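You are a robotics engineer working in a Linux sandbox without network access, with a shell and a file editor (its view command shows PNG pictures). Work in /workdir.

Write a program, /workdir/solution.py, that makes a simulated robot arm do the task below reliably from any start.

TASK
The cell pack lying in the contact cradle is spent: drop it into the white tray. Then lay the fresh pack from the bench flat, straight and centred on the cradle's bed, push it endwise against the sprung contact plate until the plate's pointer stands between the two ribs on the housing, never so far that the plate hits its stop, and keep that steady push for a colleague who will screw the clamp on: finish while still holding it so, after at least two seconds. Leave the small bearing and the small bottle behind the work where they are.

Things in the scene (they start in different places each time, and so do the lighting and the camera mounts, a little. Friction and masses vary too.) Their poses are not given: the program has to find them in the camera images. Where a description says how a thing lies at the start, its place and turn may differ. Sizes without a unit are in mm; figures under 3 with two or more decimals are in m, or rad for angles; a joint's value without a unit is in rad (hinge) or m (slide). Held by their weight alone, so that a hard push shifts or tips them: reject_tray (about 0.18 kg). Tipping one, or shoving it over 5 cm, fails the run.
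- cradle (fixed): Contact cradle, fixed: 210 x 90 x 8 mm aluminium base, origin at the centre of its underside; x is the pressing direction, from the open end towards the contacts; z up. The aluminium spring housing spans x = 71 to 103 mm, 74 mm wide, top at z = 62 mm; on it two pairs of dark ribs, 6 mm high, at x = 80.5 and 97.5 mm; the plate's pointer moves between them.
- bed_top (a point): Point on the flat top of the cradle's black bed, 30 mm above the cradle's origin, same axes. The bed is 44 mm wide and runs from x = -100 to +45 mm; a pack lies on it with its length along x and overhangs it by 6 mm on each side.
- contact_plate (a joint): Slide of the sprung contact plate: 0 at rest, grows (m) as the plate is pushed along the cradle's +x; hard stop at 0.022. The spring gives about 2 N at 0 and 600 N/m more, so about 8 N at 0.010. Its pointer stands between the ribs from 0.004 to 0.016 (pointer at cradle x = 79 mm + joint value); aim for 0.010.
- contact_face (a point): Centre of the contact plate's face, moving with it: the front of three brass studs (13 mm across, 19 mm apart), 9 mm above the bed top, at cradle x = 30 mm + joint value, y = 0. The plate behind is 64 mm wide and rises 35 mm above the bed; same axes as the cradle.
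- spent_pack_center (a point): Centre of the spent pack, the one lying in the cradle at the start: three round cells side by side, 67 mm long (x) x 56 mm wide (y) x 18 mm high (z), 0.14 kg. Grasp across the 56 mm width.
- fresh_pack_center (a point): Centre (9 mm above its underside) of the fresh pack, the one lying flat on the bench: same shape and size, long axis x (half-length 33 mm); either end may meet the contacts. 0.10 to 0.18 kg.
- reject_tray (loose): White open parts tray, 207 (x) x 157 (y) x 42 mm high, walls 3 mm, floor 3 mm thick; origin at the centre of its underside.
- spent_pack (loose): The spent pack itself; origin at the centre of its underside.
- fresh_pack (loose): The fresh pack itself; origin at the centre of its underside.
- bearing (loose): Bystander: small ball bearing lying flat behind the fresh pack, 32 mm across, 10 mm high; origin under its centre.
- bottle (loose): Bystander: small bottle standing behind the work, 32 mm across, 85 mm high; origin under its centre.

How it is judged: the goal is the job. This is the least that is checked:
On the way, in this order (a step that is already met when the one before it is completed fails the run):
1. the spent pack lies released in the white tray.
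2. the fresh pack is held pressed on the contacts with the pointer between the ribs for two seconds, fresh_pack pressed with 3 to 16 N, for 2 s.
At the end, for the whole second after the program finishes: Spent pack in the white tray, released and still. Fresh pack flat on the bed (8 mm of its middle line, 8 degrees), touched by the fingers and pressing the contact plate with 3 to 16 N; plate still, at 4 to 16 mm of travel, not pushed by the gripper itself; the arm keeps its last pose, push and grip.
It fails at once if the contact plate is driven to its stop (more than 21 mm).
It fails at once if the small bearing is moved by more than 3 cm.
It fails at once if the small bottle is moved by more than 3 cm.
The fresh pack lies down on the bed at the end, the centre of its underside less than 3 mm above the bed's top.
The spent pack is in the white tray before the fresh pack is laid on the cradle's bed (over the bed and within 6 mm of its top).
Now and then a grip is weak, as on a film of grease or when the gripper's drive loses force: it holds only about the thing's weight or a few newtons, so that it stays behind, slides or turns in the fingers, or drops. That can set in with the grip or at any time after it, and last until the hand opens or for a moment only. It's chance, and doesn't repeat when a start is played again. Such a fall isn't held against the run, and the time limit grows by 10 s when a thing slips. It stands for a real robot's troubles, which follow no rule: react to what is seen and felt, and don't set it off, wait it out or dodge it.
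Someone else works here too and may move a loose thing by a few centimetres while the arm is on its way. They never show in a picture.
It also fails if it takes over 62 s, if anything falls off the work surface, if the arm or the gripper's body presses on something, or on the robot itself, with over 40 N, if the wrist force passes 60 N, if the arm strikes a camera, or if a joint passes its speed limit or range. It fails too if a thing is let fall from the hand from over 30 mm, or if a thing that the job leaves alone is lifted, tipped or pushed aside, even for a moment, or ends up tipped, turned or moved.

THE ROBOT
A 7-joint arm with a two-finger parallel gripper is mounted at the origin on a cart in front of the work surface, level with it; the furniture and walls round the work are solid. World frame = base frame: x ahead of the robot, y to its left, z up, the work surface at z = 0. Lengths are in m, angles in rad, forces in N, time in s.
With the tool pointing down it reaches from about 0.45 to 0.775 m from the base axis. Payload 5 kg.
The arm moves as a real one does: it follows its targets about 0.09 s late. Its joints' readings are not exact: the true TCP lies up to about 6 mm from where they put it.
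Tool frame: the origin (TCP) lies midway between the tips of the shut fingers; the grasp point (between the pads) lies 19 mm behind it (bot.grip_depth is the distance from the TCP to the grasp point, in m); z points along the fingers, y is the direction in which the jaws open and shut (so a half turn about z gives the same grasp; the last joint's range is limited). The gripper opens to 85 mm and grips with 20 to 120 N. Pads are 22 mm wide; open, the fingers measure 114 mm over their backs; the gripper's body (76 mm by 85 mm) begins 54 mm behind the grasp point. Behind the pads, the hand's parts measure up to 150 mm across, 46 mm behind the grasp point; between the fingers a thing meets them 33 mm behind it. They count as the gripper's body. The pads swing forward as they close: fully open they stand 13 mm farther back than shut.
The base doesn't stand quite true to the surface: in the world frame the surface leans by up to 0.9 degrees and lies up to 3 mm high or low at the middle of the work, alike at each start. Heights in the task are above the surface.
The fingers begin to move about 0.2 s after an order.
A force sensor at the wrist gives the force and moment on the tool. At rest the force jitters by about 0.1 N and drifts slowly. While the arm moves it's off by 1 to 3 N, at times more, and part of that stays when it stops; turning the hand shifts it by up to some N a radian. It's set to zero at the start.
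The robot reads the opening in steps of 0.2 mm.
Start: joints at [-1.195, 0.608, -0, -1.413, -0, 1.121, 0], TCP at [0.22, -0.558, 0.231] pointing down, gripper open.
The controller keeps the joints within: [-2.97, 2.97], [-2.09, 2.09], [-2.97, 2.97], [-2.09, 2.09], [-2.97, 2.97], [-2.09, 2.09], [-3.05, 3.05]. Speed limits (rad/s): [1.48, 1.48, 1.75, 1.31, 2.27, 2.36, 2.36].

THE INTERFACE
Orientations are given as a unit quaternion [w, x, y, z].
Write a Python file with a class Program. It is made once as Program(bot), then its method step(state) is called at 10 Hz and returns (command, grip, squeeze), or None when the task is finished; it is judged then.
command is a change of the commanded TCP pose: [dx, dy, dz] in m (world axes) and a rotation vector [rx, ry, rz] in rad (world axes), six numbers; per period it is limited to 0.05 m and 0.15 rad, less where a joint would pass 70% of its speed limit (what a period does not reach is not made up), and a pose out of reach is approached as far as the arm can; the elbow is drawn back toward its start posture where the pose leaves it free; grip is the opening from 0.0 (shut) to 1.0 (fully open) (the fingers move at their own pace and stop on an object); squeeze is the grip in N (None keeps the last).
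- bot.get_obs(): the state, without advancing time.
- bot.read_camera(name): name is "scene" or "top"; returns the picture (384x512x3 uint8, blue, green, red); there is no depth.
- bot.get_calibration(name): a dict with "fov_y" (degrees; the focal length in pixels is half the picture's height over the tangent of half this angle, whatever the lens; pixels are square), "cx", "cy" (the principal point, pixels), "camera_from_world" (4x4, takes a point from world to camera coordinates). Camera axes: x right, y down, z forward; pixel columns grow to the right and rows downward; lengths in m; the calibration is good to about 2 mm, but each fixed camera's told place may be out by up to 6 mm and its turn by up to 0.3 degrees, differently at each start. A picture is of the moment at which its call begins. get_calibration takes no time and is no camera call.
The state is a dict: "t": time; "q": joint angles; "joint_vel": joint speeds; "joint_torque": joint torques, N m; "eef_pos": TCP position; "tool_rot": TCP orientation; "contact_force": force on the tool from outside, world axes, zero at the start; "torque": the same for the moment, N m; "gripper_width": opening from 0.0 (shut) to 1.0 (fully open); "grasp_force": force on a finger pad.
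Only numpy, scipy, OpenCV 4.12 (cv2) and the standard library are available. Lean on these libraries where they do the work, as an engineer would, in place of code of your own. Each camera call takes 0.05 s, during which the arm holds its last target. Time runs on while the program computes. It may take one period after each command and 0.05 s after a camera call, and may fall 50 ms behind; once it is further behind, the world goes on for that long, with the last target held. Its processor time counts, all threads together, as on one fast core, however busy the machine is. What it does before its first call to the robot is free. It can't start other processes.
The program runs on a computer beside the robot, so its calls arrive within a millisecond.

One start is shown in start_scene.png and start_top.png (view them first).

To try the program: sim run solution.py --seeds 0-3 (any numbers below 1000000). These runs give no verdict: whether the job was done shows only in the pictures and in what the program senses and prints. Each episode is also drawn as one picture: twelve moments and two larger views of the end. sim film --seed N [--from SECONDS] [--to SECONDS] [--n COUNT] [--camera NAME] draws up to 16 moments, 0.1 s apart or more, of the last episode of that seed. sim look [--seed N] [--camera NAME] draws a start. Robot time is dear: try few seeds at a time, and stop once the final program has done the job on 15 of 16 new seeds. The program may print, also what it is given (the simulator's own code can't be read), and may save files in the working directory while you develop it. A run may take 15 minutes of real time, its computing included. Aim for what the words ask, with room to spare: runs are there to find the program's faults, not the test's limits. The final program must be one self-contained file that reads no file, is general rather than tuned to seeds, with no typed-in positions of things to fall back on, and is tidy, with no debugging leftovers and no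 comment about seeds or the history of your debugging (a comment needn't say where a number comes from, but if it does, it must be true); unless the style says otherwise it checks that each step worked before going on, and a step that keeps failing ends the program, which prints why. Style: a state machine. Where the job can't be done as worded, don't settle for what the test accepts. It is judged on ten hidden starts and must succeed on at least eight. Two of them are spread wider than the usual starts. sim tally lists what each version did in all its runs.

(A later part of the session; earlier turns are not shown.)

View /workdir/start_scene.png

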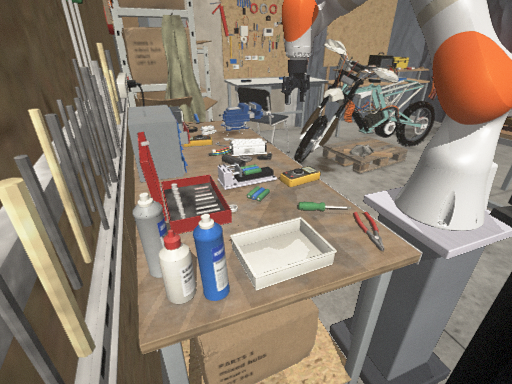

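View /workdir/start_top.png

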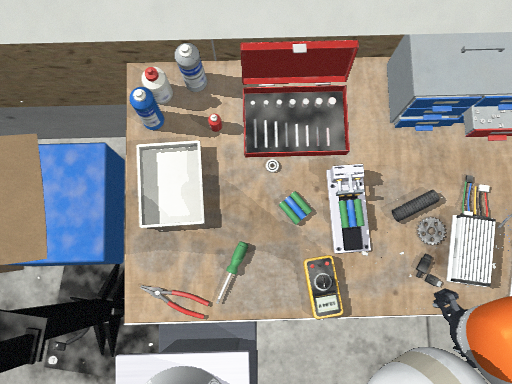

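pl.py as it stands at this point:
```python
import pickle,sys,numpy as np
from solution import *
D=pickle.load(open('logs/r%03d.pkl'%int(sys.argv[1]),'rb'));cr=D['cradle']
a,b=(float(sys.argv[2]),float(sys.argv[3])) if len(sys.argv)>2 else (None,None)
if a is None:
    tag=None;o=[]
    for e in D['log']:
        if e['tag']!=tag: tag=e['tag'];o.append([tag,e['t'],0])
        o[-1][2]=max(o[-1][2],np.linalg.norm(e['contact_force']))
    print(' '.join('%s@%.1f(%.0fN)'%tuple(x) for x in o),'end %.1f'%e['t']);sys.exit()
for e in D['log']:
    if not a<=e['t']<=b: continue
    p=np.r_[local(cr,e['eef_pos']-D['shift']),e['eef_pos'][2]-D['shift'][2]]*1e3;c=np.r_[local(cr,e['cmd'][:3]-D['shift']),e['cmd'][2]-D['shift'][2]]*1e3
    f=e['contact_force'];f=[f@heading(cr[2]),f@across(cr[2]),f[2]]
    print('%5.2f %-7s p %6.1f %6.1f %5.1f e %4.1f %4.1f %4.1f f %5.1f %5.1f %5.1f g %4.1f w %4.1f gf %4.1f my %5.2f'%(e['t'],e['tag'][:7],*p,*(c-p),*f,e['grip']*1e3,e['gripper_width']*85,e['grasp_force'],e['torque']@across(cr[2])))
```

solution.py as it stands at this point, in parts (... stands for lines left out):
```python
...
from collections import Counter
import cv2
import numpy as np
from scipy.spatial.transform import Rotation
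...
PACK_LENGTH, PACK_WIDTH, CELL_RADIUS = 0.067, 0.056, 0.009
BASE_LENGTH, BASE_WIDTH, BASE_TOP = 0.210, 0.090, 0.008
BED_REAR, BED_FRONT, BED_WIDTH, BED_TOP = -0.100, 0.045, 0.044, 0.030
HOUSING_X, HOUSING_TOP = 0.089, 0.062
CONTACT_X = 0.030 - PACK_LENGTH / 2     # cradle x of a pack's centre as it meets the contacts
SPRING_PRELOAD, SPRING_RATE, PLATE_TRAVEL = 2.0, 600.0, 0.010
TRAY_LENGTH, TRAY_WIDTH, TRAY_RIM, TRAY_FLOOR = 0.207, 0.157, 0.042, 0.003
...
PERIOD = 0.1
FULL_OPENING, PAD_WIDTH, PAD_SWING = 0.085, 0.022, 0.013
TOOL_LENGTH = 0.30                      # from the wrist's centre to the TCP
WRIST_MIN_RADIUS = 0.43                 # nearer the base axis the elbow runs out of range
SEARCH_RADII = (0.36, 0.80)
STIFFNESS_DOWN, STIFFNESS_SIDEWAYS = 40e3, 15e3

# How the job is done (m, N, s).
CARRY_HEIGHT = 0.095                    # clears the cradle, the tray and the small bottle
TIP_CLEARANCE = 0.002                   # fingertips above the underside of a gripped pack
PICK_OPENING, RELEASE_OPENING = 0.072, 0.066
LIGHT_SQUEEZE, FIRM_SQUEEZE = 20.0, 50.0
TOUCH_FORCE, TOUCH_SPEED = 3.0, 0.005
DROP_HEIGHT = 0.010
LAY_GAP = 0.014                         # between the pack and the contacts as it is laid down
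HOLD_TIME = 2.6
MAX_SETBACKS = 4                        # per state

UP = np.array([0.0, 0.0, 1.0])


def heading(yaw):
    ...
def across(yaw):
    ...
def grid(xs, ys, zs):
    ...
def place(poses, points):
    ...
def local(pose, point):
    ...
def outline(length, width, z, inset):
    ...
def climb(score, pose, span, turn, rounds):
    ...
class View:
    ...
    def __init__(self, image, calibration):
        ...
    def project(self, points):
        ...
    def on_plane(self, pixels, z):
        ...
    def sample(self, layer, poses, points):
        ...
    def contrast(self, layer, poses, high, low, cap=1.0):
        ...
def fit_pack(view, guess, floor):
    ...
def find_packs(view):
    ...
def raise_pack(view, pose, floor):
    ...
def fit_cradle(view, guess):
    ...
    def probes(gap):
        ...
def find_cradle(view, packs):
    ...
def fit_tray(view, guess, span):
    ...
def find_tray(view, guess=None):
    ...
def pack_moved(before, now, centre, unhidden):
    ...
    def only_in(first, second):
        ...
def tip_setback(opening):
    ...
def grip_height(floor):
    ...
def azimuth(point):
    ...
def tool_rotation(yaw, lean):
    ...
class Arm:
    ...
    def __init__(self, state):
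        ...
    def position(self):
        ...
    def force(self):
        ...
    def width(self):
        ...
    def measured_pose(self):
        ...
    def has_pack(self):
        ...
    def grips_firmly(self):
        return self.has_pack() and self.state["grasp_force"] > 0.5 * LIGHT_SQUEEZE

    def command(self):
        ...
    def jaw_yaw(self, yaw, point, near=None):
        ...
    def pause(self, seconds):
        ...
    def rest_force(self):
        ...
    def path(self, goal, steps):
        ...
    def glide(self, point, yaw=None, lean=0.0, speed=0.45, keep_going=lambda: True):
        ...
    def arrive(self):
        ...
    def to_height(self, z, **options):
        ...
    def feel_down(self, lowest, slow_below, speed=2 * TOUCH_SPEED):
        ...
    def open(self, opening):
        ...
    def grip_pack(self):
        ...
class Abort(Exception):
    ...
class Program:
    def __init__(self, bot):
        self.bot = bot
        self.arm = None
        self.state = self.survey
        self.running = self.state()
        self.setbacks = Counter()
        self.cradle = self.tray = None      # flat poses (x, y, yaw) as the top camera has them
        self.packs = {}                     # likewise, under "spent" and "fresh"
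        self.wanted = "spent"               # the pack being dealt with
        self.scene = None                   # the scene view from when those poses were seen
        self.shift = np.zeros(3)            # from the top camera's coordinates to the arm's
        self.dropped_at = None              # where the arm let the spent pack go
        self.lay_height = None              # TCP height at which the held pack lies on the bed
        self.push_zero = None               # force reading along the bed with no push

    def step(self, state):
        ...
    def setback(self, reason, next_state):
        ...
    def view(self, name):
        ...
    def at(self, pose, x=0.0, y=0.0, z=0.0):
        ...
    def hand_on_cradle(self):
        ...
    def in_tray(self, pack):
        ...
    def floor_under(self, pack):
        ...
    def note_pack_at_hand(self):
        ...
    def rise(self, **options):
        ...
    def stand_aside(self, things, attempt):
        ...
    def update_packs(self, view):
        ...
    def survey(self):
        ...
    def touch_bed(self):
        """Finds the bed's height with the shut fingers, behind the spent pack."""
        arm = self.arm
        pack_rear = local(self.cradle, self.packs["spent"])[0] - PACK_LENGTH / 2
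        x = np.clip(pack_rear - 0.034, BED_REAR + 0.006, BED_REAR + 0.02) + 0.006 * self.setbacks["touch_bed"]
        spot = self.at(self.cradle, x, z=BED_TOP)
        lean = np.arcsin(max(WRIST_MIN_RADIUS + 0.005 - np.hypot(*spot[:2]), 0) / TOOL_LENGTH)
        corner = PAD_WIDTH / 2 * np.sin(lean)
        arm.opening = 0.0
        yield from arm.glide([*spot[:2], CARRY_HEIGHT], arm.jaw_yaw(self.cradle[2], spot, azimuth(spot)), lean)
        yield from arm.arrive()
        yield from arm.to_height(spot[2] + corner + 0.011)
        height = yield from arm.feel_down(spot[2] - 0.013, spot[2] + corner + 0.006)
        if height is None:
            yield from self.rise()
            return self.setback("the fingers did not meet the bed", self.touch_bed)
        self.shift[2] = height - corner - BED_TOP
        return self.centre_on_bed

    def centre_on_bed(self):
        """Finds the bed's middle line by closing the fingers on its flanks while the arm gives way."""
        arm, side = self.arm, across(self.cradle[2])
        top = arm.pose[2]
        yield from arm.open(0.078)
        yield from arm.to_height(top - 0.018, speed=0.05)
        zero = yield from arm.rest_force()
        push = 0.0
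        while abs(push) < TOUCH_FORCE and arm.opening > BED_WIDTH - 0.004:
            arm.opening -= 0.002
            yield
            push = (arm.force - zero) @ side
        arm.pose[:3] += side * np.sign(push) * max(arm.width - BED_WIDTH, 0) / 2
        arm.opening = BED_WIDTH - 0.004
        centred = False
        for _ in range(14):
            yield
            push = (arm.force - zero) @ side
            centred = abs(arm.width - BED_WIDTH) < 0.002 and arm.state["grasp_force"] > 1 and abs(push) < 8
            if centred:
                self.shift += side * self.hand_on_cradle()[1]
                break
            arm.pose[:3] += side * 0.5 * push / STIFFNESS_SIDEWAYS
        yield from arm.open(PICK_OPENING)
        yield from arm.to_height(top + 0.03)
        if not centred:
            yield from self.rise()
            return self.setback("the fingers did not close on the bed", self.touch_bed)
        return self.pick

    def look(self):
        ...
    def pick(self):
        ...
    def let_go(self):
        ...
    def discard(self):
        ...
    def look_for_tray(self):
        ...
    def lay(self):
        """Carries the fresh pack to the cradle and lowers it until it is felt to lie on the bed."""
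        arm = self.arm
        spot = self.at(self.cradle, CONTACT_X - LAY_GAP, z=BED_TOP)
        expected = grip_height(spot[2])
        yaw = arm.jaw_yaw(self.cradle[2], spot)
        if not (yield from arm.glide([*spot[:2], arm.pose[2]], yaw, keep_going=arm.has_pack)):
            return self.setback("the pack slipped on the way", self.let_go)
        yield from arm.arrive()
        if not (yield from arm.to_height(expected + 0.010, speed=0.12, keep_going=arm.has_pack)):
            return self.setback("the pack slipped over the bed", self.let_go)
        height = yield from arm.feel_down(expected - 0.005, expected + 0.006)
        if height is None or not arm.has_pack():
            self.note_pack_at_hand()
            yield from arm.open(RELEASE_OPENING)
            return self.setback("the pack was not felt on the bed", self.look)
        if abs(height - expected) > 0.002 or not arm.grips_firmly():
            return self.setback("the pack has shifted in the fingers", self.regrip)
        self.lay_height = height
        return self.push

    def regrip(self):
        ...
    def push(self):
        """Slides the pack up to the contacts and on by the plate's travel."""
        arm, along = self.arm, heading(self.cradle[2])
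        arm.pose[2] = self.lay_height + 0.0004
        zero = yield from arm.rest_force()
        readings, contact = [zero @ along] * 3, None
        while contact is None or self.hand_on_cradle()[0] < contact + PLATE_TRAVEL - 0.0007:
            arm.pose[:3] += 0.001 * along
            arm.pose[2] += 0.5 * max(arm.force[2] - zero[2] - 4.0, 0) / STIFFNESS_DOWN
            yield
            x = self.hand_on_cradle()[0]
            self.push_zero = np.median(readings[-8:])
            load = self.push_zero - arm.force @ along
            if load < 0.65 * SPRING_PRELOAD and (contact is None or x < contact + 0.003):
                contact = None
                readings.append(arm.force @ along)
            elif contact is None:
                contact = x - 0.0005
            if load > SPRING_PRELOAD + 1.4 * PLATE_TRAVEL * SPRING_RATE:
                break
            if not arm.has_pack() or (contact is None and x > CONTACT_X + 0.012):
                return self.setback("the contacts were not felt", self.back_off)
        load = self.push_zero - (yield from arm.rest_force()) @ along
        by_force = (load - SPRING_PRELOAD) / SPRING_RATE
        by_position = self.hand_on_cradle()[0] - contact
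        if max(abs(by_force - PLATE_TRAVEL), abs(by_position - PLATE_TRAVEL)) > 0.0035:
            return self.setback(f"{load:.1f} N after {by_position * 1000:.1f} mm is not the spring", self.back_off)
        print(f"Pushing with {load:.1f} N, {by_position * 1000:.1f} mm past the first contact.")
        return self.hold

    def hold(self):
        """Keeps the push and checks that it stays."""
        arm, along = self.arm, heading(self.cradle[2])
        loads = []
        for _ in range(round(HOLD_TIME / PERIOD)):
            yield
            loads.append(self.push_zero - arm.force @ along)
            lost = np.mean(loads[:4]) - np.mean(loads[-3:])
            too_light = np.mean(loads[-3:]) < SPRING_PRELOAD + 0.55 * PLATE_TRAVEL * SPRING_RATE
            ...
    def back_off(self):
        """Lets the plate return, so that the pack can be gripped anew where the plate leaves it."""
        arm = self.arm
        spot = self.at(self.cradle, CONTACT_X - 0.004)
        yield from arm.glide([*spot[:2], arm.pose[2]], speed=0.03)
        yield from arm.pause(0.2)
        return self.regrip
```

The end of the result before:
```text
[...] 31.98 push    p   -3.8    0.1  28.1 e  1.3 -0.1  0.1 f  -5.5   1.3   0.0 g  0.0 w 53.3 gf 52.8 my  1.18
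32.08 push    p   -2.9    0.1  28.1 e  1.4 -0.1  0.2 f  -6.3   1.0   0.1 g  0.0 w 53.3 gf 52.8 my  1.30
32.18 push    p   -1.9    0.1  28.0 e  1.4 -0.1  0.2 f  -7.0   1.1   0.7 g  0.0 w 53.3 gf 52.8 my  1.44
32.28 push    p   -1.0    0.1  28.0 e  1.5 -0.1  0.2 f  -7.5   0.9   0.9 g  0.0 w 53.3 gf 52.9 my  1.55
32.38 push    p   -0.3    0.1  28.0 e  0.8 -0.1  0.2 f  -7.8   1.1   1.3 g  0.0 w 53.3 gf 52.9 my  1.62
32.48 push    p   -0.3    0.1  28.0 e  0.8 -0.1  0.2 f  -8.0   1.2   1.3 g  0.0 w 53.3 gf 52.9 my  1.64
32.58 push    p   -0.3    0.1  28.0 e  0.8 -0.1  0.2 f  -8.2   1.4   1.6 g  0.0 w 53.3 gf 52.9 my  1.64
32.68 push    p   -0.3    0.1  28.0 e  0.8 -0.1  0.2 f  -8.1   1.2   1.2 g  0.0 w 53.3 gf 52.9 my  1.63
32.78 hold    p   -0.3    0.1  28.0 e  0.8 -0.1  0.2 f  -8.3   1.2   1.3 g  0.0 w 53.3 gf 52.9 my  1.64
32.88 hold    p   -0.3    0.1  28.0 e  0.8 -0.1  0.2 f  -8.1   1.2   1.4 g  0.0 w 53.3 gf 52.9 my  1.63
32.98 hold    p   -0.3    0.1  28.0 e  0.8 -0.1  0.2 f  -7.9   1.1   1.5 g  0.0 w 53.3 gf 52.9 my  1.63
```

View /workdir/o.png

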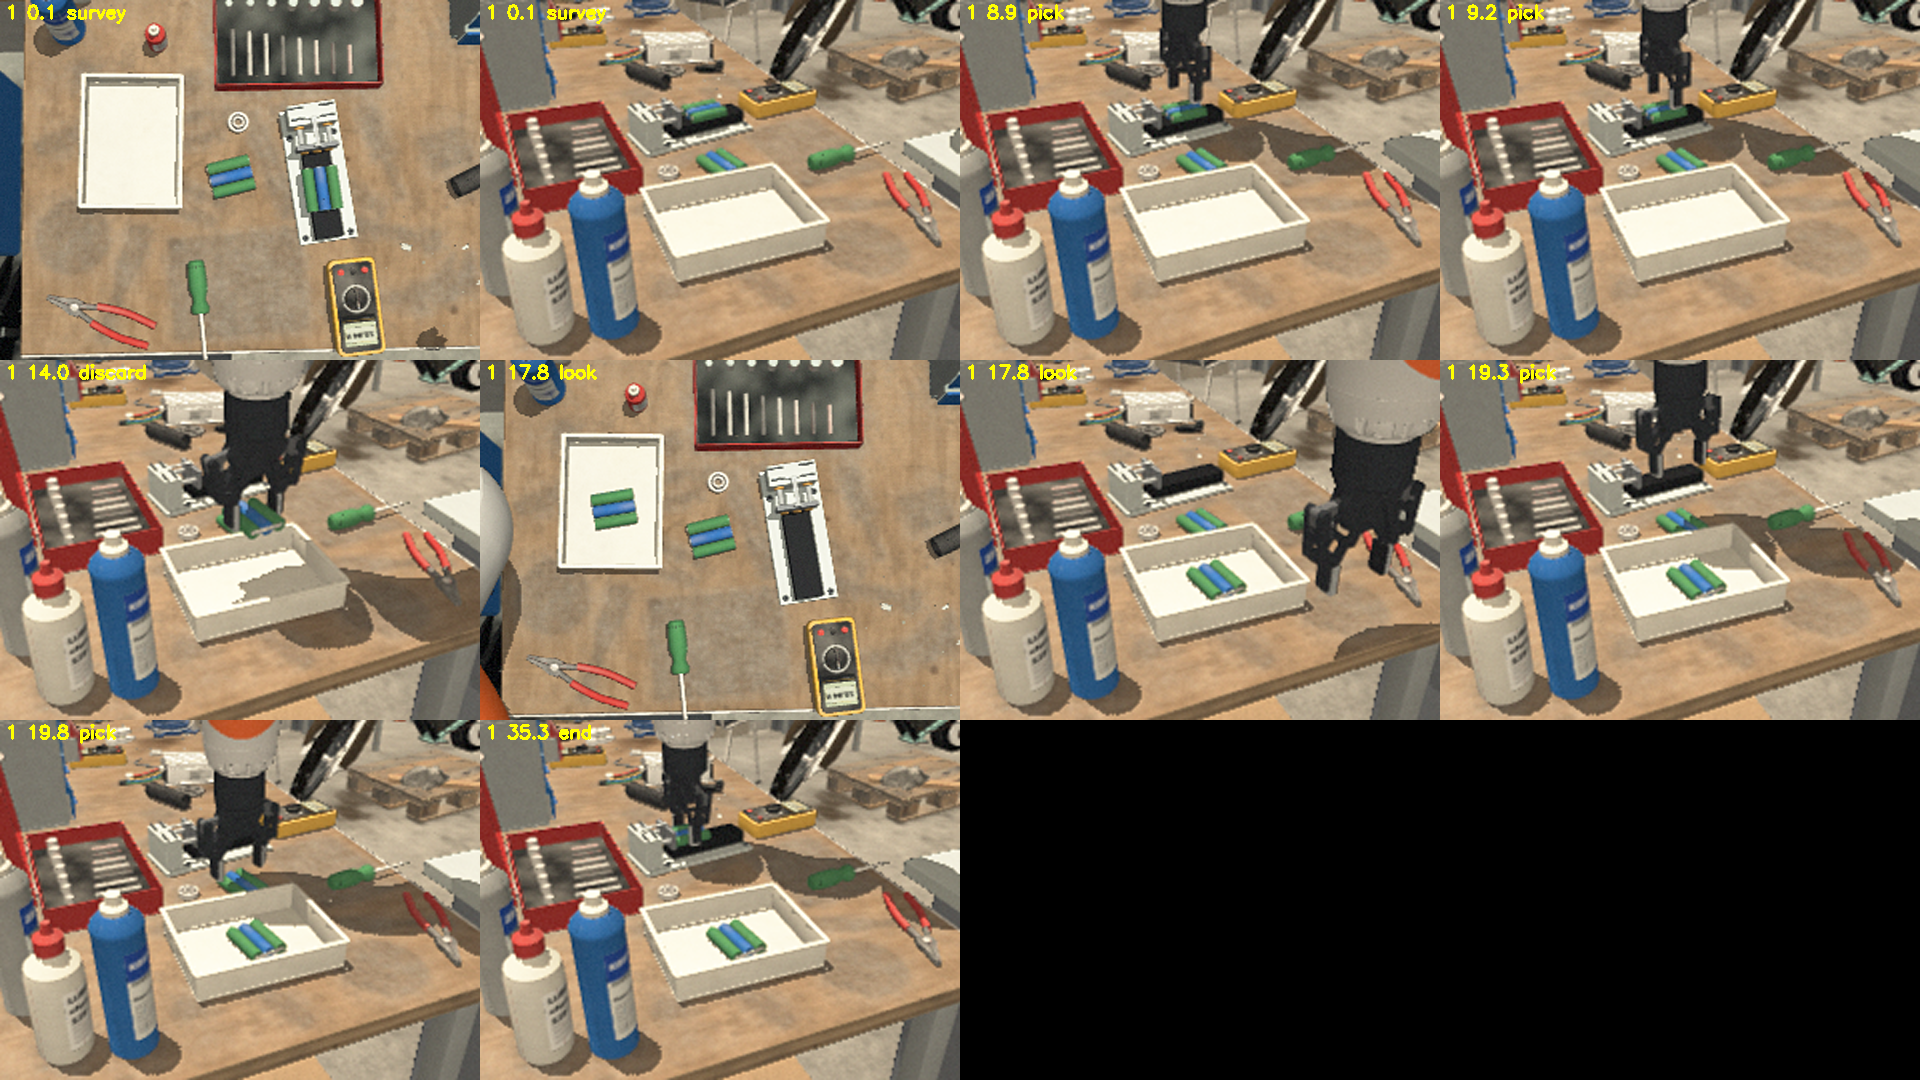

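```bash
cd /workdir; python3 - <<'E'
s=open('solution.py').read()
def rep(a,b):
    global s
    assert s.count(a)==1,a
    s=s.replace(a,b)
rep("** 2.4\n","** 3.3\n")
rep("20.0, 50.0","20.0, 40.0")
rep("LAY_GAP = 0.014 ","LAY_GAP = 0.020 ")
rep("HOLD_TIME = 2.6","HOLD_TIME = 2.5")
rep('> 0.5 * LIGHT_SQUEEZE','> 0.7 * self.squeeze')
rep("np.clip(pack_rear - 0.034, BED_REAR + 0.006, BED_REAR + 0.02)","np.clip(pack_rear - 0.03, BED_REAR + 0.01, BED_REAR + 0.022)")
rep("""        arm.opening = BED_WIDTH - 0.004
        centred = False
        for _ in range(14):
            yield
""","""        arm.opening = min(arm.opening, BED_WIDTH + 0.006)
        centred = False
        for _ in range(16):
            arm.opening = max(arm.opening - 0.002, BED_WIDTH - 0.004)
            yield
""")
rep("abs(height - expected) > 0.002 or","abs(height - expected) > 0.0025 or")
rep("""            if not arm.has_pack() or (contact is None and x > CONTACT_X + 0.012):
""","""            if not arm.grips_firmly():
                return self.setback("the grip went weak", self.back_off)
            if contact is None and x > CONTACT_X + 0.012:
""")
rep("""        print(f"Pushing with {load:.1f} N, {by_position * 1000:.1f} mm past the first contact.")
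        return self.hold
""","""        print(f"Pushing with {load:.1f} N, {by_position * 1000:.1f} mm past the first contact.")
        return self.seat

    def seat(self):
        \"\"\"Takes up the fraction of a millimetre by which the pack was eased off the bed to slide.\"\"\"
        arm = self.arm
        start = arm.force[2]
        while arm.force[2] - start < 2.0 and arm.pose[2] > self.lay_height - 0.001:
            arm.pose[2] -= 0.0001
            yield
        return self.hold
""")
rep("""        spot = self.at(self.cradle, CONTACT_X - 0.004)
""","""        spot = self.at(self.cradle, min(self.hand_on_cradle()[0], self.contact_x))
""")
rep("""        self.push_zero = None  ""","""        self.contact_x = CONTACT_X          # cradle x of the hand when the pack meets the contacts
        self.push_zero = None  """)
rep("""                contact = x - 0.0005
""","""                contact = x - 0.0005
                self.contact_x = min(contact, CONTACT_X)
""")
open('solution.py','w').write(s)
E
cat > measure.py <<'E'
    def hold(self):
        nxt = yield from super().hold()
        if nxt is not None: return nxt
        return self.measure
    def measure(self):
        arm=self.arm
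        self._views.append((arm.state['t'],'held','scene',self.bot.read_camera('scene'),self.bot.get_calibration('scene')))
        print('held until %.1f'%arm.state['t'])
        yield from arm.glide(arm.pose[:3]-0.014*heading(self.cradle[2])+0.0005*UP,speed=0.03)
        yield from arm.pause(0.2)
        h=self.hand_on_cradle()
        yield from arm.open(0.066)
        yield from self.stand_aside([self.cradle],0); yield
        top=self.view('top')
        p=min(find_packs(top),key=lambda p:np.linalg.norm(local(self.cradle,p)))
        p=raise_pack(top,p,BED_TOP); l=local(self.cradle,p)
        print('MEASURE lateral %.1f yaw %.1f  pack-hand x %.1f  nose gap %.1f => travel %.1f'%(l[1]*1e3,np.degrees((p[2]-self.cradle[2]+np.pi/2)%np.pi-np.pi/2),(l[0]-h[0])*1e3,(CONTACT_X-l[0])*1e3,14-(CONTACT_X-l[0])*1e3))
        return None
E
cat solution.py wrap.py measure.py > devm.py; sim run devm.py --seeds 2-7 | grep -v drawn; for i in 2 3 4 5 6 7; do python3 pl.py $i; done
```

```text
seed 2: ran (44.31 s, 0.26 s of it while the program computed)
  peaks (forces smoothed over 0.04 s; joint_speed as a share of its limit): {'wrist_N': 21.4, 'joint_speed': 0.64}; upsets: ['reject_tray was moved 19 mm at 15.3 s']
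  printed:
    /workdir/logs/r004.pkl
    16.2 s, discard: the tray has been moved
    Pushing with 9.5 N, 10.6 mm past the first contact.
    Done: the fresh pack is held on the contacts.
    held until 40.6
    MEASURE lateral 0.4 yaw 0.9  pack-hand x 1.1  nose gap 1.9 => travel 12.1
    shift [-4.  -2.9 -3. ] cradle [0.498 0.05  6.163]
seed 3: ran (41.08 s, 0.33 s of it while the program computed)
  peaks (forces smoothed over 0.04 s; joint_speed as a share of its limit): {'wrist_N': 22.06, 'joint_speed': 0.54}; upsets: ['reject_tray was moved 25 mm at 12.4 s']
  printed:
    /workdir/logs/r005.pkl
    14.2 s, discard: the tray has been moved
    Pushing with 8.7 N, 10.5 mm past the first contact.
    Done: the fresh pack is held on the contacts.
    held until 36.6
    MEASURE lateral 0.2 yaw 1.3  pack-hand x 1.8  nose gap 2.2 => travel 11.8
    shift [8.3 4.6 3. ] cradle [ 0.491 -0.405  0.018]
seed 4: ran (39.43 s, 0.23 s of it while the program computed)
  peaks (forces smoothed over 0.04 s; joint_speed as a share of its limit): {'wrist_N': 33.07, 'joint_speed': 0.51}
  printed:
    /workdir/logs/r002.pkl
    Pushing with 9.3 N, 10.6 mm past the first contact.
    Done: the fresh pack is held on the contacts.
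    held until 35.6
    MEASURE lateral -0.2 yaw 0.5  pack-hand x 2.1  nose gap 3.0 => travel 11.0
    shift [ 7.8 -1.4 -2.4] cradle [0.548 0.07  6.161]
seed 5: ran (39.04 s, 0.24 s of it while the program computed)
  peaks (forces smoothed over 0.04 s; joint_speed as a share of its limit): {'wrist_N': 16.08, 'joint_speed': 0.51}
  printed:
    /workdir/logs/r003.pkl
    Pushing with 9.8 N, 10.7 mm past the first contact.
    Done: the fresh pack is held on the contacts.
    held until 34.6
    MEASURE lateral 0.7 yaw -0.9  pack-hand x 0.1  nose gap 2.0 => travel 12.0
    shift [ 0.2 -1.3  3. ] cradle [ 0.485 -0.417  6.214]
seed 6: ran (39.39 s, 0.29 s of it while the program computed)
  peaks (forces smoothed over 0.04 s; joint_speed as a share of its limit): {'wrist_N': 21.44, 'joint_speed': 0.55}
  printed:
    /workdir/logs/r006.pkl
    Pushing with 9.5 N, 10.6 mm past the first contact.
    Done: the fresh pack is held on the contacts.
    held until 35.6
    MEASURE lateral 0.9 yaw 0.2  pack-hand x -0.3  nose gap 2.3 => travel 11.7
    shift [-0.7  1.4 -1.4] cradle [ 0.504 -0.077  0.021]
seed 7: ran (39.11 s, 0.21 s of it while the program computed)
  peaks (forces smoothed over 0.04 s; joint_speed as a share of its limit): {'wrist_N': 25.42, 'joint_speed': 0.6}
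  printed:
    /workdir/logs/r007.pkl
    Pushing with 9.3 N, 10.7 mm past the first contact.
    Done: the fresh pack is held on the contacts.
    held until 35.3
    MEASURE lateral 1.0 yaw 0.2  pack-hand x 1.6  nose gap 2.5 => travel 11.5
    shift [-1.4 -0.5  1.4] cradle [ 0.401 -0.356  6.2  ]
6 run
survey@0.0(0N) touch_bed@0.5(33N) centre_on_bed@6.5(13N) pick@11.0(7N) discard@14.3(3N) look@18.5(3N) pick@20.0(16N) lay@25.4(17N) push@29.3(10N) seat@33.0(13N) hold@33.2(14N) measure@35.7(9N) end 38.0
survey@0.0(0N) touch_bed@0.5(7N) centre_on_bed@3.9(14N) pick@8.3(6N) discard@11.6(3N) look@15.8(4N) pick@17.3(15N) lay@24.0(6N) push@28.0(11N) seat@32.0(13N) hold@32.2(14N) measure@34.7(9N) end 37.6
survey@0.0(0N) touch_bed@0.5(7N) centre_on_bed@6.6(15N) pick@11.0(7N) discard@14.3(3N) look_for_tray@16.3(3N) discard@18.0(2N) look@21.8(2N) pick@23.9(18N) lay@29.2(5N) push@34.1(11N) seat@38.0(14N) hold@38.2(15N) measure@40.7(10N) end 42.9
survey@0.0(0N) touch_bed@0.5(22N) centre_on_bed@4.1(15N) pick@8.5(4N) discard@11.7(3N) look_for_tray@14.3(4N) discard@15.2(4N) look@18.2(4N) pick@19.6(18N) lay@26.6(4N) push@30.2(9N) seat@34.0(11N) hold@34.2(12N) measure@36.8(8N) end 39.7
survey@0.0(0N) touch_bed@0.5(16N) centre_on_bed@5.6(15N) pick@10.1(8N) discard@13.4(2N) look@17.7(2N) pick@19.7(12N) lay@25.0(19N) push@29.0(12N) seat@33.0(14N) hold@33.2(16N) measure@35.8(11N) end 38.0
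survey@0.0(0N) touch_bed@0.5(25N) centre_on_bed@4.3(11N) pick@8.8(8N) discard@12.0(3N) look@16.2(3N) pick@17.6(21N) lay@24.9(18N) push@28.9(10N) seat@32.7(13N) hold@32.9(14N) measure@35.4(9N) end 37.7
```

```bash
cd /workdir; python3 pl.py 2 5.7 6.6; echo; python3 pl.py 7 3.3 4.3; echo; python3 pl.py 6 30.4 33.6;echo; python3 pl.py 7 17.5 25
```

```text
 5.76 touch_b p  -89.0    0.5  31.8 e  0.0  0.0 -0.4 f   0.6   0.5  -0.0 g  0.0 w  0.0 gf  0.0 my -0.00
 5.86 touch_b p  -89.0    0.5  31.3 e  0.0 -0.0 -0.4 f   0.6   0.0  -0.1 g  0.0 w  0.0 gf  0.0 my -0.01
 5.96 touch_b p  -89.0    0.5  30.8 e  0.0  0.0 -0.4 f   0.5   0.3   0.2 g  0.0 w  0.0 gf  0.0 my -0.03
 6.06 touch_b p  -89.0    0.5  30.3 e  0.0 -0.0 -0.4 f   0.9   0.3  -0.3 g  0.0 w  0.0 gf  0.0 my -0.01
 6.16 touch_b p  -89.0    0.5  29.8 e  0.0 -0.0 -0.4 f   0.4  -0.2   3.0 g  0.0 w  0.0 gf  1.8 my  0.04
 6.26 touch_b p  -89.0    0.5  29.6 e -0.0 -0.0 -0.7 f  -5.9  -1.7  32.3 g  0.0 w  0.0 gf 16.2 my  1.41
 6.36 touch_b p  -89.0    0.5  29.9 e  0.0  0.0  1.1 f   0.2  -0.4  -0.5 g  0.0 w  0.0 gf  0.1 my  0.03
 6.46 centre_ p  -89.0    0.5  30.9 e -0.0 -0.0  0.1 f   0.4  -0.2   0.1 g 78.0 w  0.0 gf  0.0 my -0.01
 6.56 centre_ p  -89.0    0.5  31.0 e -0.0 -0.0  0.0 f   0.6  -0.0   0.2 g 78.0 w  0.0 gf  0.0 my -0.01

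 3.36 touch_b p  -81.2    0.6  33.0 e -0.0  0.0 -0.4 f  -0.3   0.1   0.0 g  0.0 w  0.0 gf  0.0 my  0.01
 3.46 touch_b p  -81.2    0.6  32.5 e -0.0 -0.0 -0.4 f  -0.2   0.2  -0.1 g  0.0 w  0.0 gf  0.0 my -0.00
 3.56 touch_b p  -81.2    0.6  32.0 e -0.0 -0.0 -0.4 f  -0.5   0.5  -0.2 g  0.0 w  0.0 gf  0.0 my  0.01
 3.66 touch_b p  -81.2    0.6  31.5 e -0.0 -0.0 -0.4 f  -0.4   0.2  -0.0 g  0.0 w  0.0 gf  0.0 my  0.02
 3.76 touch_b p  -81.2    0.6  31.0 e -0.0 -0.0 -0.4 f  -0.7  -0.1  -0.2 g  0.0 w  0.0 gf  0.0 my  0.01
 3.86 touch_b p  -81.2    0.6  30.5 e -0.0 -0.0 -0.4 f  -0.6  -0.2  -0.3 g  0.0 w  0.0 gf  0.0 my  0.02
 3.96 touch_b p  -81.2    0.6  30.0 e -0.0  0.0 -0.4 f  -0.5  -0.2   0.1 g  0.0 w  0.0 gf  0.0 my  0.02
 4.06 touch_b p  -81.2    0.5  29.7 e -0.0  0.0 -0.6 f  -4.1   3.6  24.6 g  0.0 w  0.0 gf 12.4 my  0.83
 4.16 touch_b p  -81.2    0.6  30.0 e  0.0  0.0  1.0 f  -0.8   0.0  -0.5 g  0.0 w  0.0 gf  0.0 my  0.00
 4.26 centre_ p  -81.2    0.5  30.9 e -0.0  0.0  0.1 f  -0.5  -0.0   0.0 g 78.0 w  0.0 gf  0.0 my  0.03

30.44 push    p  -13.3    0.0  29.4 e  0.8 -0.0  0.0 f  -1.2   0.0  -1.1 g  0.0 w 53.5 gf 42.2 my  0.02
30.54 push    p  -12.3    0.0  29.4 e  0.8 -0.0  0.0 f  -1.0  -0.3  -1.0 g  0.0 w 53.5 gf 42.2 my  0.03
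30.64 push    p  -11.3    0.0  29.4 e  0.8 -0.0  0.0 f  -0.9  -0.2  -1.2 g  0.0 w 53.5 gf 42.2 my  0.04
30.74 push    p  -10.3    0.0  29.4 e  0.8 -0.0  0.0 f  -0.7  -0.2  -1.0 g  0.0 w 53.5 gf 42.2 my  0.01
30.84 push    p   -9.3    0.0  29.4 e  0.8 -0.0  0.0 f  -0.4   0.1  -1.3 g  0.0 w 53.5 gf 42.2 my  0.03
30.94 push    p   -8.3    0.0  29.4 e  0.8 -0.0  0.0 f  -0.7  -0.0  -0.6 g  0.0 w 53.5 gf 42.2 my  0.05
31.04 push    p   -7.3    0.0  29.4 e  0.8 -0.0  0.0 f  -1.0   0.1  -0.4 g  0.0 w 53.5 gf 42.2 my  0.04
31.14 push    p   -6.3    0.0  29.4 e  0.8 -0.0  0.0 f  -1.2  -0.2  -1.3 g  0.0 w 53.5 gf 42.2 my  0.04
31.24 push    p   -5.3    0.0  29.4 e  0.8 -0.0  0.0 f  -0.9  -0.5  -1.0 g  0.0 w 53.5 gf 42.2 my  0.03
31.34 push    p   -4.3    0.0  29.4 e  0.8 -0.0  0.0 f  -1.4   0.2  -0.7 g  0.0 w 53.5 gf 42.2 my  0.05
31.44 push    p   -3.3    0.0  29.4 e  0.8 -0.0  0.0 f  -1.3  -0.0  -0.8 g  0.0 w 53.5 gf 42.2 my  0.07
31.54 push    p   -2.5    0.0  29.3 e  1.0 -0.0  0.1 f  -4.0  -0.5   0.1 g  0.0 w 53.5 gf 42.4 my  0.62
31.64 push    p   -1.6    0.0  29.3 e  1.1 -0.0  0.1 f  -4.6   0.1   0.5 g  0.0 w 53.5 gf 42.4 my  0.71
31.74 push    p   -0.7    0.0  29.3 e  1.2 -0.0  0.1 f  -5.0  -0.0   0.8 g  0.0 w 53.5 gf 42.4 my  0.87
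31.84 push    p    0.3    0.0  29.3 e  1.2 -0.0  0.1 f  -5.4  -0.2   1.2 g  0.0 w 53.5 gf 42.5 my  0.99
31.94 push    p    1.2    0.0  29.3 e  1.3 -0.0  0.1 f  -6.7   0.0   1.6 g  0.0 w 53.5 gf 42.5 my  1.12
32.04 push    p    2.2    0.0  29.3 e  1.3 -0.0  0.1 f  -6.8   0.2   2.4 g  0.0 w 53.5 gf 42.6 my  1.28
32.14 push    p    3.1    0.0  29.3 e  1.4 -0.0  0.1 f  -7.6   0.1   3.2 g  0.0 w 53.5 gf 42.6 my  1.41
32.24 push    p    4.1    0.0  29.3 e  1.4 -0.0  0.1 f  -8.1  -0.4   3.9 g  0.0 w 53.5 gf 42.7 my  1.55
32.34 push    p    5.0    0.0  29.3 e  1.5 -0.0  0.1 f  -9.1  -0.2   4.3 g  0.0 w 53.5 gf 42.7 my  1.67
32.44 push    p    5.9   -0.0  29.3 e  1.6  0.0  0.2 f  -9.3   0.1   4.6 g  0.0 w 53.5 gf 42.7 my  1.80
32.54 push    p    6.9   -0.0  29.3 e  1.6  0.0  0.2 f  -9.7  -0.3   4.7 g  0.0 w 53.5 gf 42.8 my  1.93
32.64 push    p    7.5   -0.0  29.3 e  1.0  0.0  0.2 f -10.1  -0.2   4.7 g  0.0 w 53.5 gf 42.8 my  2.00
32.74 push    p    7.6   -0.0  29.3 e  0.9  0.0  0.2 f -10.5  -0.2   4.8 g  0.0 w 53.5 gf 42.8 my  2.02
32.84 push    p    7.6   -0.0  29.3 e  0.9  0.0  0.2 f -10.5  -0.2   5.0 g  0.0 w 53.5 gf 42.8 my  2.02
32.94 push    p    7.6   -0.0  29.3 e  0.9  0.0  0.2 f -10.5  -0.4   4.6 g  0.0 w 53.5 gf 42.8 my  1.99
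33.04 seat    p    7.6   -0.0  29.3 e  0.9  0.0  0.1 f -10.6   0.0   6.6 g  0.0 w 53.5 gf 42.9 my  2.03
33.14 seat    p    7.6   -0.0  29.2 e  0.9  0.0  0.0 f -11.1   0.3   8.6 g  0.0 w 53.5 gf 43.1 my  2.13
33.24 hold    p    7.7   -0.0  29.2 e  0.8  0.0  0.1 f -11.6   0.2  10.5 g  0.0 w 53.5 gf 43.3 my  2.23
33.34 hold    p    7.7   -0.0  29.2 e  0.8  0.0  0.1 f -11.7   0.3  10.5 g  0.0 w 53.5 gf 43.3 my  2.24
33.44 hold    p    7.7   -0.0  29.2 e  0.8  0.0  0.1 f -11.9   0.3  10.3 g  0.0 w 53.5 gf 43.3 my  2.23
33.54 hold    p    7.7   -0.0  29.2 e  0.8  0.0  0.1 f -11.6   0.4  10.4 g  0.0 w 53.5 gf 43.3 my  2.23

17.56 pick    p   -2.5  544.8  95.0 e  0.5 -1.3  0.0 f  -0.9   0.2  -0.4 g 72.0 w 65.9 gf  0.0 my  0.02
17.66 pick    p   -1.3  542.0  95.0 e  1.6 -3.7  0.0 f  -0.7  -0.1  -0.5 g 72.0 w 65.9 gf  0.0 my  0.02
17.76 pick    p    1.2  536.1  95.0 e  2.7 -6.2  0.0 f  -0.8   0.8  -0.2 g 72.0 w 72.0 gf  0.0 my  0.01
17.86 pick    p    5.1  527.1  95.0 e  3.6 -8.3  0.0 f  -1.3   0.0  -0.9 g 72.0 w 72.0 gf  0.0 my  0.04
17.96 pick    p   10.1  515.5  95.0 e  4.4 -10.2  0.0 f   0.7   0.3   0.0 g 72.0 w 72.0 gf  0.0 my  0.02
18.06 pick    p   16.2  501.6  95.0 e  5.0 -11.8  0.0 f  -0.2   0.2   0.1 g 72.0 w 72.0 gf  0.0 my  0.01
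18.16 pick    p   23.1  485.7  95.0 e  5.6 -13.2  0.0 f  -0.9   0.7  -0.4 g 72.0 w 72.0 gf  0.0 my  0.01
18.26 pick    p   30.7  468.1  95.0 e  6.0 -14.3  0.0 f   0.6   0.8  -0.2 g 72.0 w 72.0 gf  0.0 my -0.00
18.36 pick    p   38.9  449.3  95.0 e  6.4 -15.1  0.0 f  -1.9   0.8  -0.5 g 72.0 w 72.0 gf  0.0 my  0.01
18.46 pick    p   47.4  429.5  95.0 e  6.6 -15.7  0.0 f  -1.4   0.4   0.0 g 72.0 w 72.0 gf  0.0 my  0.00
18.56 pick    p   56.3  409.1  95.0 e  6.7 -16.0  0.0 f  -1.5   0.2   0.2 g 72.0 w 72.0 gf  0.0 my  0.00
18.66 pick    p   65.2  388.5  95.0 e  6.7 -16.0  0.0 f   0.9   0.7  -1.0 g 72.0 w 72.0 gf  0.0 my -0.01
18.76 pick    p   74.1  367.9  95.0 e  6.6 -15.8  0.0 f   0.2  -0.3  -0.2 g 72.0 w 72.0 gf  0.0 my -0.01
18.86 pick    p   82.8  347.7  95.0 e  6.4 -15.3  0.0 f   0.4   0.2   1.9 g 72.0 w 72.0 gf  0.0 my  0.00
18.96 pick    p   91.2  328.3  95.0 e  6.1 -14.5  0.0 f  -0.2  -0.1   0.1 g 72.0 w 72.0 gf  0.0 my  0.01
19.06 pick    p   99.1  310.0  95.0 e  5.7 -13.4  0.0 f   0.5  -0.1  -0.0 g 72.0 w 72.0 gf  0.0 my -0.02
19.16 pick    p  106.3  293.1  95.0 e  5.1 -12.1  0.0 f   0.9  -0.7   0.2 g 72.0 w 72.0 gf  0.0 my  0.01
19.26 pick    p  112.8  278.1  95.0 e  4.5 -10.6  0.0 f   0.1  -0.7   0.2 g 72.0 w 72.0 gf  0.0 my  0.01
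19.36 pick    p  118.4  265.1  95.0 e  3.7 -8.7  0.0 f  -0.1   0.2  -0.1 g 72.0 w 72.0 gf  0.0 my -0.00
19.46 pick    p  122.9  254.7  95.0 e  2.9 -6.6  0.0 f  -0.4  -0.5  -0.3 g 72.0 w 72.0 gf  0.0 my -0.01
19.56 pick    p  126.1  247.1  95.0 e  1.9 -4.3  0.0 f  -0.3   0.2   0.4 g 72.0 w 72.0 gf  0.0 my -0.01
19.66 pick    p  128.0  242.7  95.0 e  0.8 -1.7  0.0 f  -0.4  -0.5  -0.1 g 72.0 w 72.0 gf  0.0 my  0.00
19.76 pick    p  128.7  241.1  95.0 e  0.1 -0.1  0.0 f   0.1  -0.3   0.1 g 72.0 w 72.0 gf  0.0 my -0.00
19.86 pick    p  128.8  241.0  95.0 e  0.0  0.0  0.0 f  -0.0   0.2  -0.5 g 72.0 w 72.0 gf  0.0 my -0.01
20.01 pick    p  129.0  240.9  92.4 e -0.2  0.1 -5.7 f  -0.3  -0.1   1.3 g 72.0 w 72.0 gf  0.0 my -0.02
20.11 pick    p  129.2  240.9  81.2 e -0.4  0.1 -14.2 f  -0.4   0.8   2.4 g 72.0 w 72.0 gf  0.0 my -0.00
20.21 pick    p  129.1  240.9  61.3 e -0.4  0.1 -17.8 f   0.4   1.9   1.5 g 72.0 w 72.0 gf  0.0 my  0.01
20.31 pick    p  128.9  240.9  39.2 e -0.1  0.0 -15.5 f  -0.9   0.4  -0.3 g 72.0 w 72.0 gf  0.0 my  0.01
20.41 pick    p  128.5  241.0  22.8 e  0.2 -0.0 -7.3 f  -0.6   0.8  -1.8 g 72.0 w 72.0 gf  0.0 my -0.00
20.56 pick    p  128.6  241.0  15.6 e  0.2 -0.0 -0.1 f  -0.4   0.0   0.1 g 72.0 w 72.0 gf  0.0 my  0.01
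20.66 pick    p  128.7  241.0  15.5 e  0.0 -0.0  0.0 f  -0.4   0.0   0.2 g 72.0 w 72.0 gf  0.0 my -0.01
20.76 pick    p  128.8  241.0  15.0 e -0.0  0.0 -1.0 f  -0.3  -0.2   0.4 g 72.0 w 72.0 gf  0.0 my  0.00
20.86 pick    p  128.8  241.0  13.6 e -0.0  0.0 -1.2 f   0.1   0.4   0.4 g 72.0 w 72.0 gf  0.0 my  0.02
20.96 pick    p  128.8  241.0  12.1 e -0.0  0.0 -1.2 f  -0.2   0.2   0.1 g 72.0 w 72.0 gf  0.0 my -0.02
21.06 pick    p  128.8  241.0  10.6 e  0.0  0.0 -1.2 f  -0.3  -0.1   0.2 g 72.0 w 72.0 gf  0.0 my  0.01
21.16 pick    p  128.8  241.0   9.1 e  0.0  0.0 -1.2 f  -0.4  -0.0   0.4 g 72.0 w 72.0 gf  0.0 my  0.02
21.26 pick    p  128.8  241.0   7.6 e  0.0  0.0 -1.2 f  -0.2  -0.1   0.2 g 72.0 w 72.0 gf  0.0 my -0.01
21.36 pick    p  128.8  241.0   6.1 e  0.0  0.0 -1.2 f  -0.3   0.2   0.0 g 72.0 w 72.0 gf  0.0 my  0.01
21.46 pick    p  128.8  241.0   4.6 e  0.0  0.0 -1.2 f  -0.3   0.2   0.5 g 72.0 w 72.0 gf  0.0 my  0.01
21.56 pick    p  128.8  241.0   3.1 e  0.0  0.0 -1.2 f  -0.2   0.3  -0.1 g 72.0 w 72.0 gf  0.0 my  0.00
21.66 pick    p  128.8  241.0   1.6 e  0.0  0.0 -1.2 f   0.0   0.7  -0.2 g 72.0 w 72.0 gf  0.0 my  0.01
21.76 pick    p  128.8  241.0   0.1 e  0.0  0.0 -1.2 f  -0.2   0.2  -0.0 g 72.0 w 72.0 gf  0.0 my  0.01
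21.86 pick    p  128.8  241.0  -1.4 e  0.0  0.0 -1.2 f   0.2  -0.0   0.4 g 72.0 w 72.0 gf  0.0 my -0.01
21.96 pick    p  128.7  241.0  -2.6 e  0.0 -0.0 -0.5 f  -0.0  -0.0  -0.2 g 72.0 w 72.0 gf  0.0 my  0.01
22.06 pick    p  128.8  241.0  -3.1 e  0.0  0.0 -0.4 f   0.1   0.1   0.0 g 72.0 w 72.0 gf  0.0 my  0.01
22.16 pick    p  128.8  241.0  -3.6 e  0.0  0.0 -0.4 f  -0.3  -0.1  -0.3 g 72.0 w 72.0 gf  0.0 my  0.01
22.26 pick    p  128.8  241.0  -4.1 e -0.0  0.0 -0.4 f   0.0   0.3   0.0 g 72.0 w 72.0 gf  0.0 my -0.00
22.36 pick    p  128.8  241.0  -4.6 e  0.0  0.0 -0.4 f   0.0   0.1  -0.1 g 72.0 w 72.0 gf  0.0 my  0.02
22.46 pick    p  128.8  241.0  -5.1 e  0.0  0.0 -0.4 f  -0.1  -0.3   0.1 g 72.0 w 72.0 gf  0.0 my -0.01
22.56 pick    p  128.8  241.0  -5.6 e  0.0  0.0 -0.4 f  -0.2   0.2   0.1 g 72.0 w 72.0 gf  0.0 my  0.00
22.66 pick    p  128.8  241.0  -6.1 e -0.0  0.0 -0.4 f   0.0   0.3   0.0 g 72.0 w 72.0 gf  0.0 my -0.02
22.76 pick    p  128.8  241.0  -6.6 e -0.0  0.0 -0.4 f   0.0   0.2   0.2 g 72.0 w 72.0 gf  0.0 my  0.02
22.86 pick    p  128.8  241.0  -7.1 e  0.0 -0.0 -0.4 f  -0.0   0.4   0.0 g 72.0 w 72.0 gf  0.0 my -0.02
22.96 pick    p  128.8  241.0  -7.6 e  0.0  0.0 -0.4 f  -0.1   0.1  -0.0 g 72.0 w 72.0 gf  0.0 my -0.01
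23.06 pick    p  128.8  241.0  -8.1 e -0.0  0.0 -0.4 f  -0.6   0.2  -0.0 g 72.0 w 72.0 gf  0.0 my  0.02
23.16 pick    p  128.8  241.0  -8.6 e  0.0  0.0 -0.4 f  -0.4   0.3   0.2 g 72.0 w 72.0 gf  0.0 my  0.01
23.26 pick    p  128.8  241.0  -9.1 e  0.0  0.0 -0.4 f  -0.4  -0.1   2.2 g 72.0 w 72.0 gf  1.1 my  0.06
23.36 pick    p  128.8  240.9  -9.4 e -0.0  0.1 -0.7 f  -5.0   0.8  20.5 g 72.0 w 72.0 gf 10.3 my  1.26
23.46 pick    p  128.8  241.0  -9.1 e  0.0  0.0  1.0 f  -1.3   0.5   0.3 g 72.0 w 72.0 gf  0.5 my  0.20
23.56 pick    p  128.8  241.0  -7.4 e  0.0 -0.0  1.9 f  -0.5   0.0  -0.2 g 72.0 w 72.0 gf  0.0 my  0.02
23.66 pick    p  128.8  241.0  -4.9 e  0.0 -0.0  2.0 f   0.0  -0.4   0.2 g 72.0 w 72.0 gf  0.0 my  0.01
23.76 pick    p  128.8  241.0  -3.1 e -0.1  0.0  0.2 f   0.4   0.2   0.2 g  0.0 w 72.0 gf  0.0 my -0.01
23.86 pick    p  128.8  241.0  -2.9 e -0.0  0.0 -0.0 f   0.3   0.3  -0.4 g  0.0 w 72.0 gf  0.0 my -0.00
23.96 pick    p  128.8  241.0  -2.9 e -0.0  0.0 -0.0 f  -0.0   0.1  -0.4 g  0.0 w 59.2 gf  0.0 my -0.00
24.06 pick    p  128.8  240.9  -2.7 e -0.1  0.1 -0.2 f  -1.8  -0.3   6.5 g  0.0 w 54.3 gf 19.8 my  0.34
24.16 pick    p  128.8  240.9  -2.7 e -0.1  0.1 -0.2 f  -1.7  -0.1   6.3 g  0.0 w 54.3 gf 19.8 my  0.30
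24.26 pick    p  128.6  241.0  -0.6 e  0.1 -0.0  4.9 f  -0.1   0.2  -2.1 g  0.0 w 53.5 gf 42.2 my  0.01
24.36 pick    p  128.5  241.0   9.4 e  0.3  0.0 13.1 f   0.0  -0.6  -1.9 g  0.0 w 53.5 gf 42.2 my  0.01
24.46 pick    p  128.7  241.1  28.3 e  0.1 -0.1 17.7 f  -0.5  -1.0  -2.2 g  0.0 w 53.5 gf 42.2 my -0.00
24.56 pick    p  128.9  241.0  51.5 e -0.1 -0.0 18.2 f  -0.8   0.0  -0.8 g  0.0 w 53.5 gf 42.2 my -0.01
24.66 pick    p  129.0  241.0  73.4 e -0.2  0.0 14.4 f  -0.1  -0.5  -0.0 g  0.0 w 53.5 gf 42.2 my  0.01
24.76 pick    p  129.1  240.9  88.5 e -0.3  0.1  6.5 f  -0.3   0.4   1.0 g  0.0 w 53.5 gf 42.2 my -0.00
24.86 lay     p  127.6  239.0  94.4 e -3.1 -4.7  0.6 f   0.4   1.5   0.5 g  0.0 w 53.5 gf 42.2 my -0.03
24.96 lay     p  121.4  229.2  95.0 e -8.4 -13.3  0.0 f   1.0   2.1  -1.0 g  0.0 w 53.5 gf 42.2 my -0.06
```

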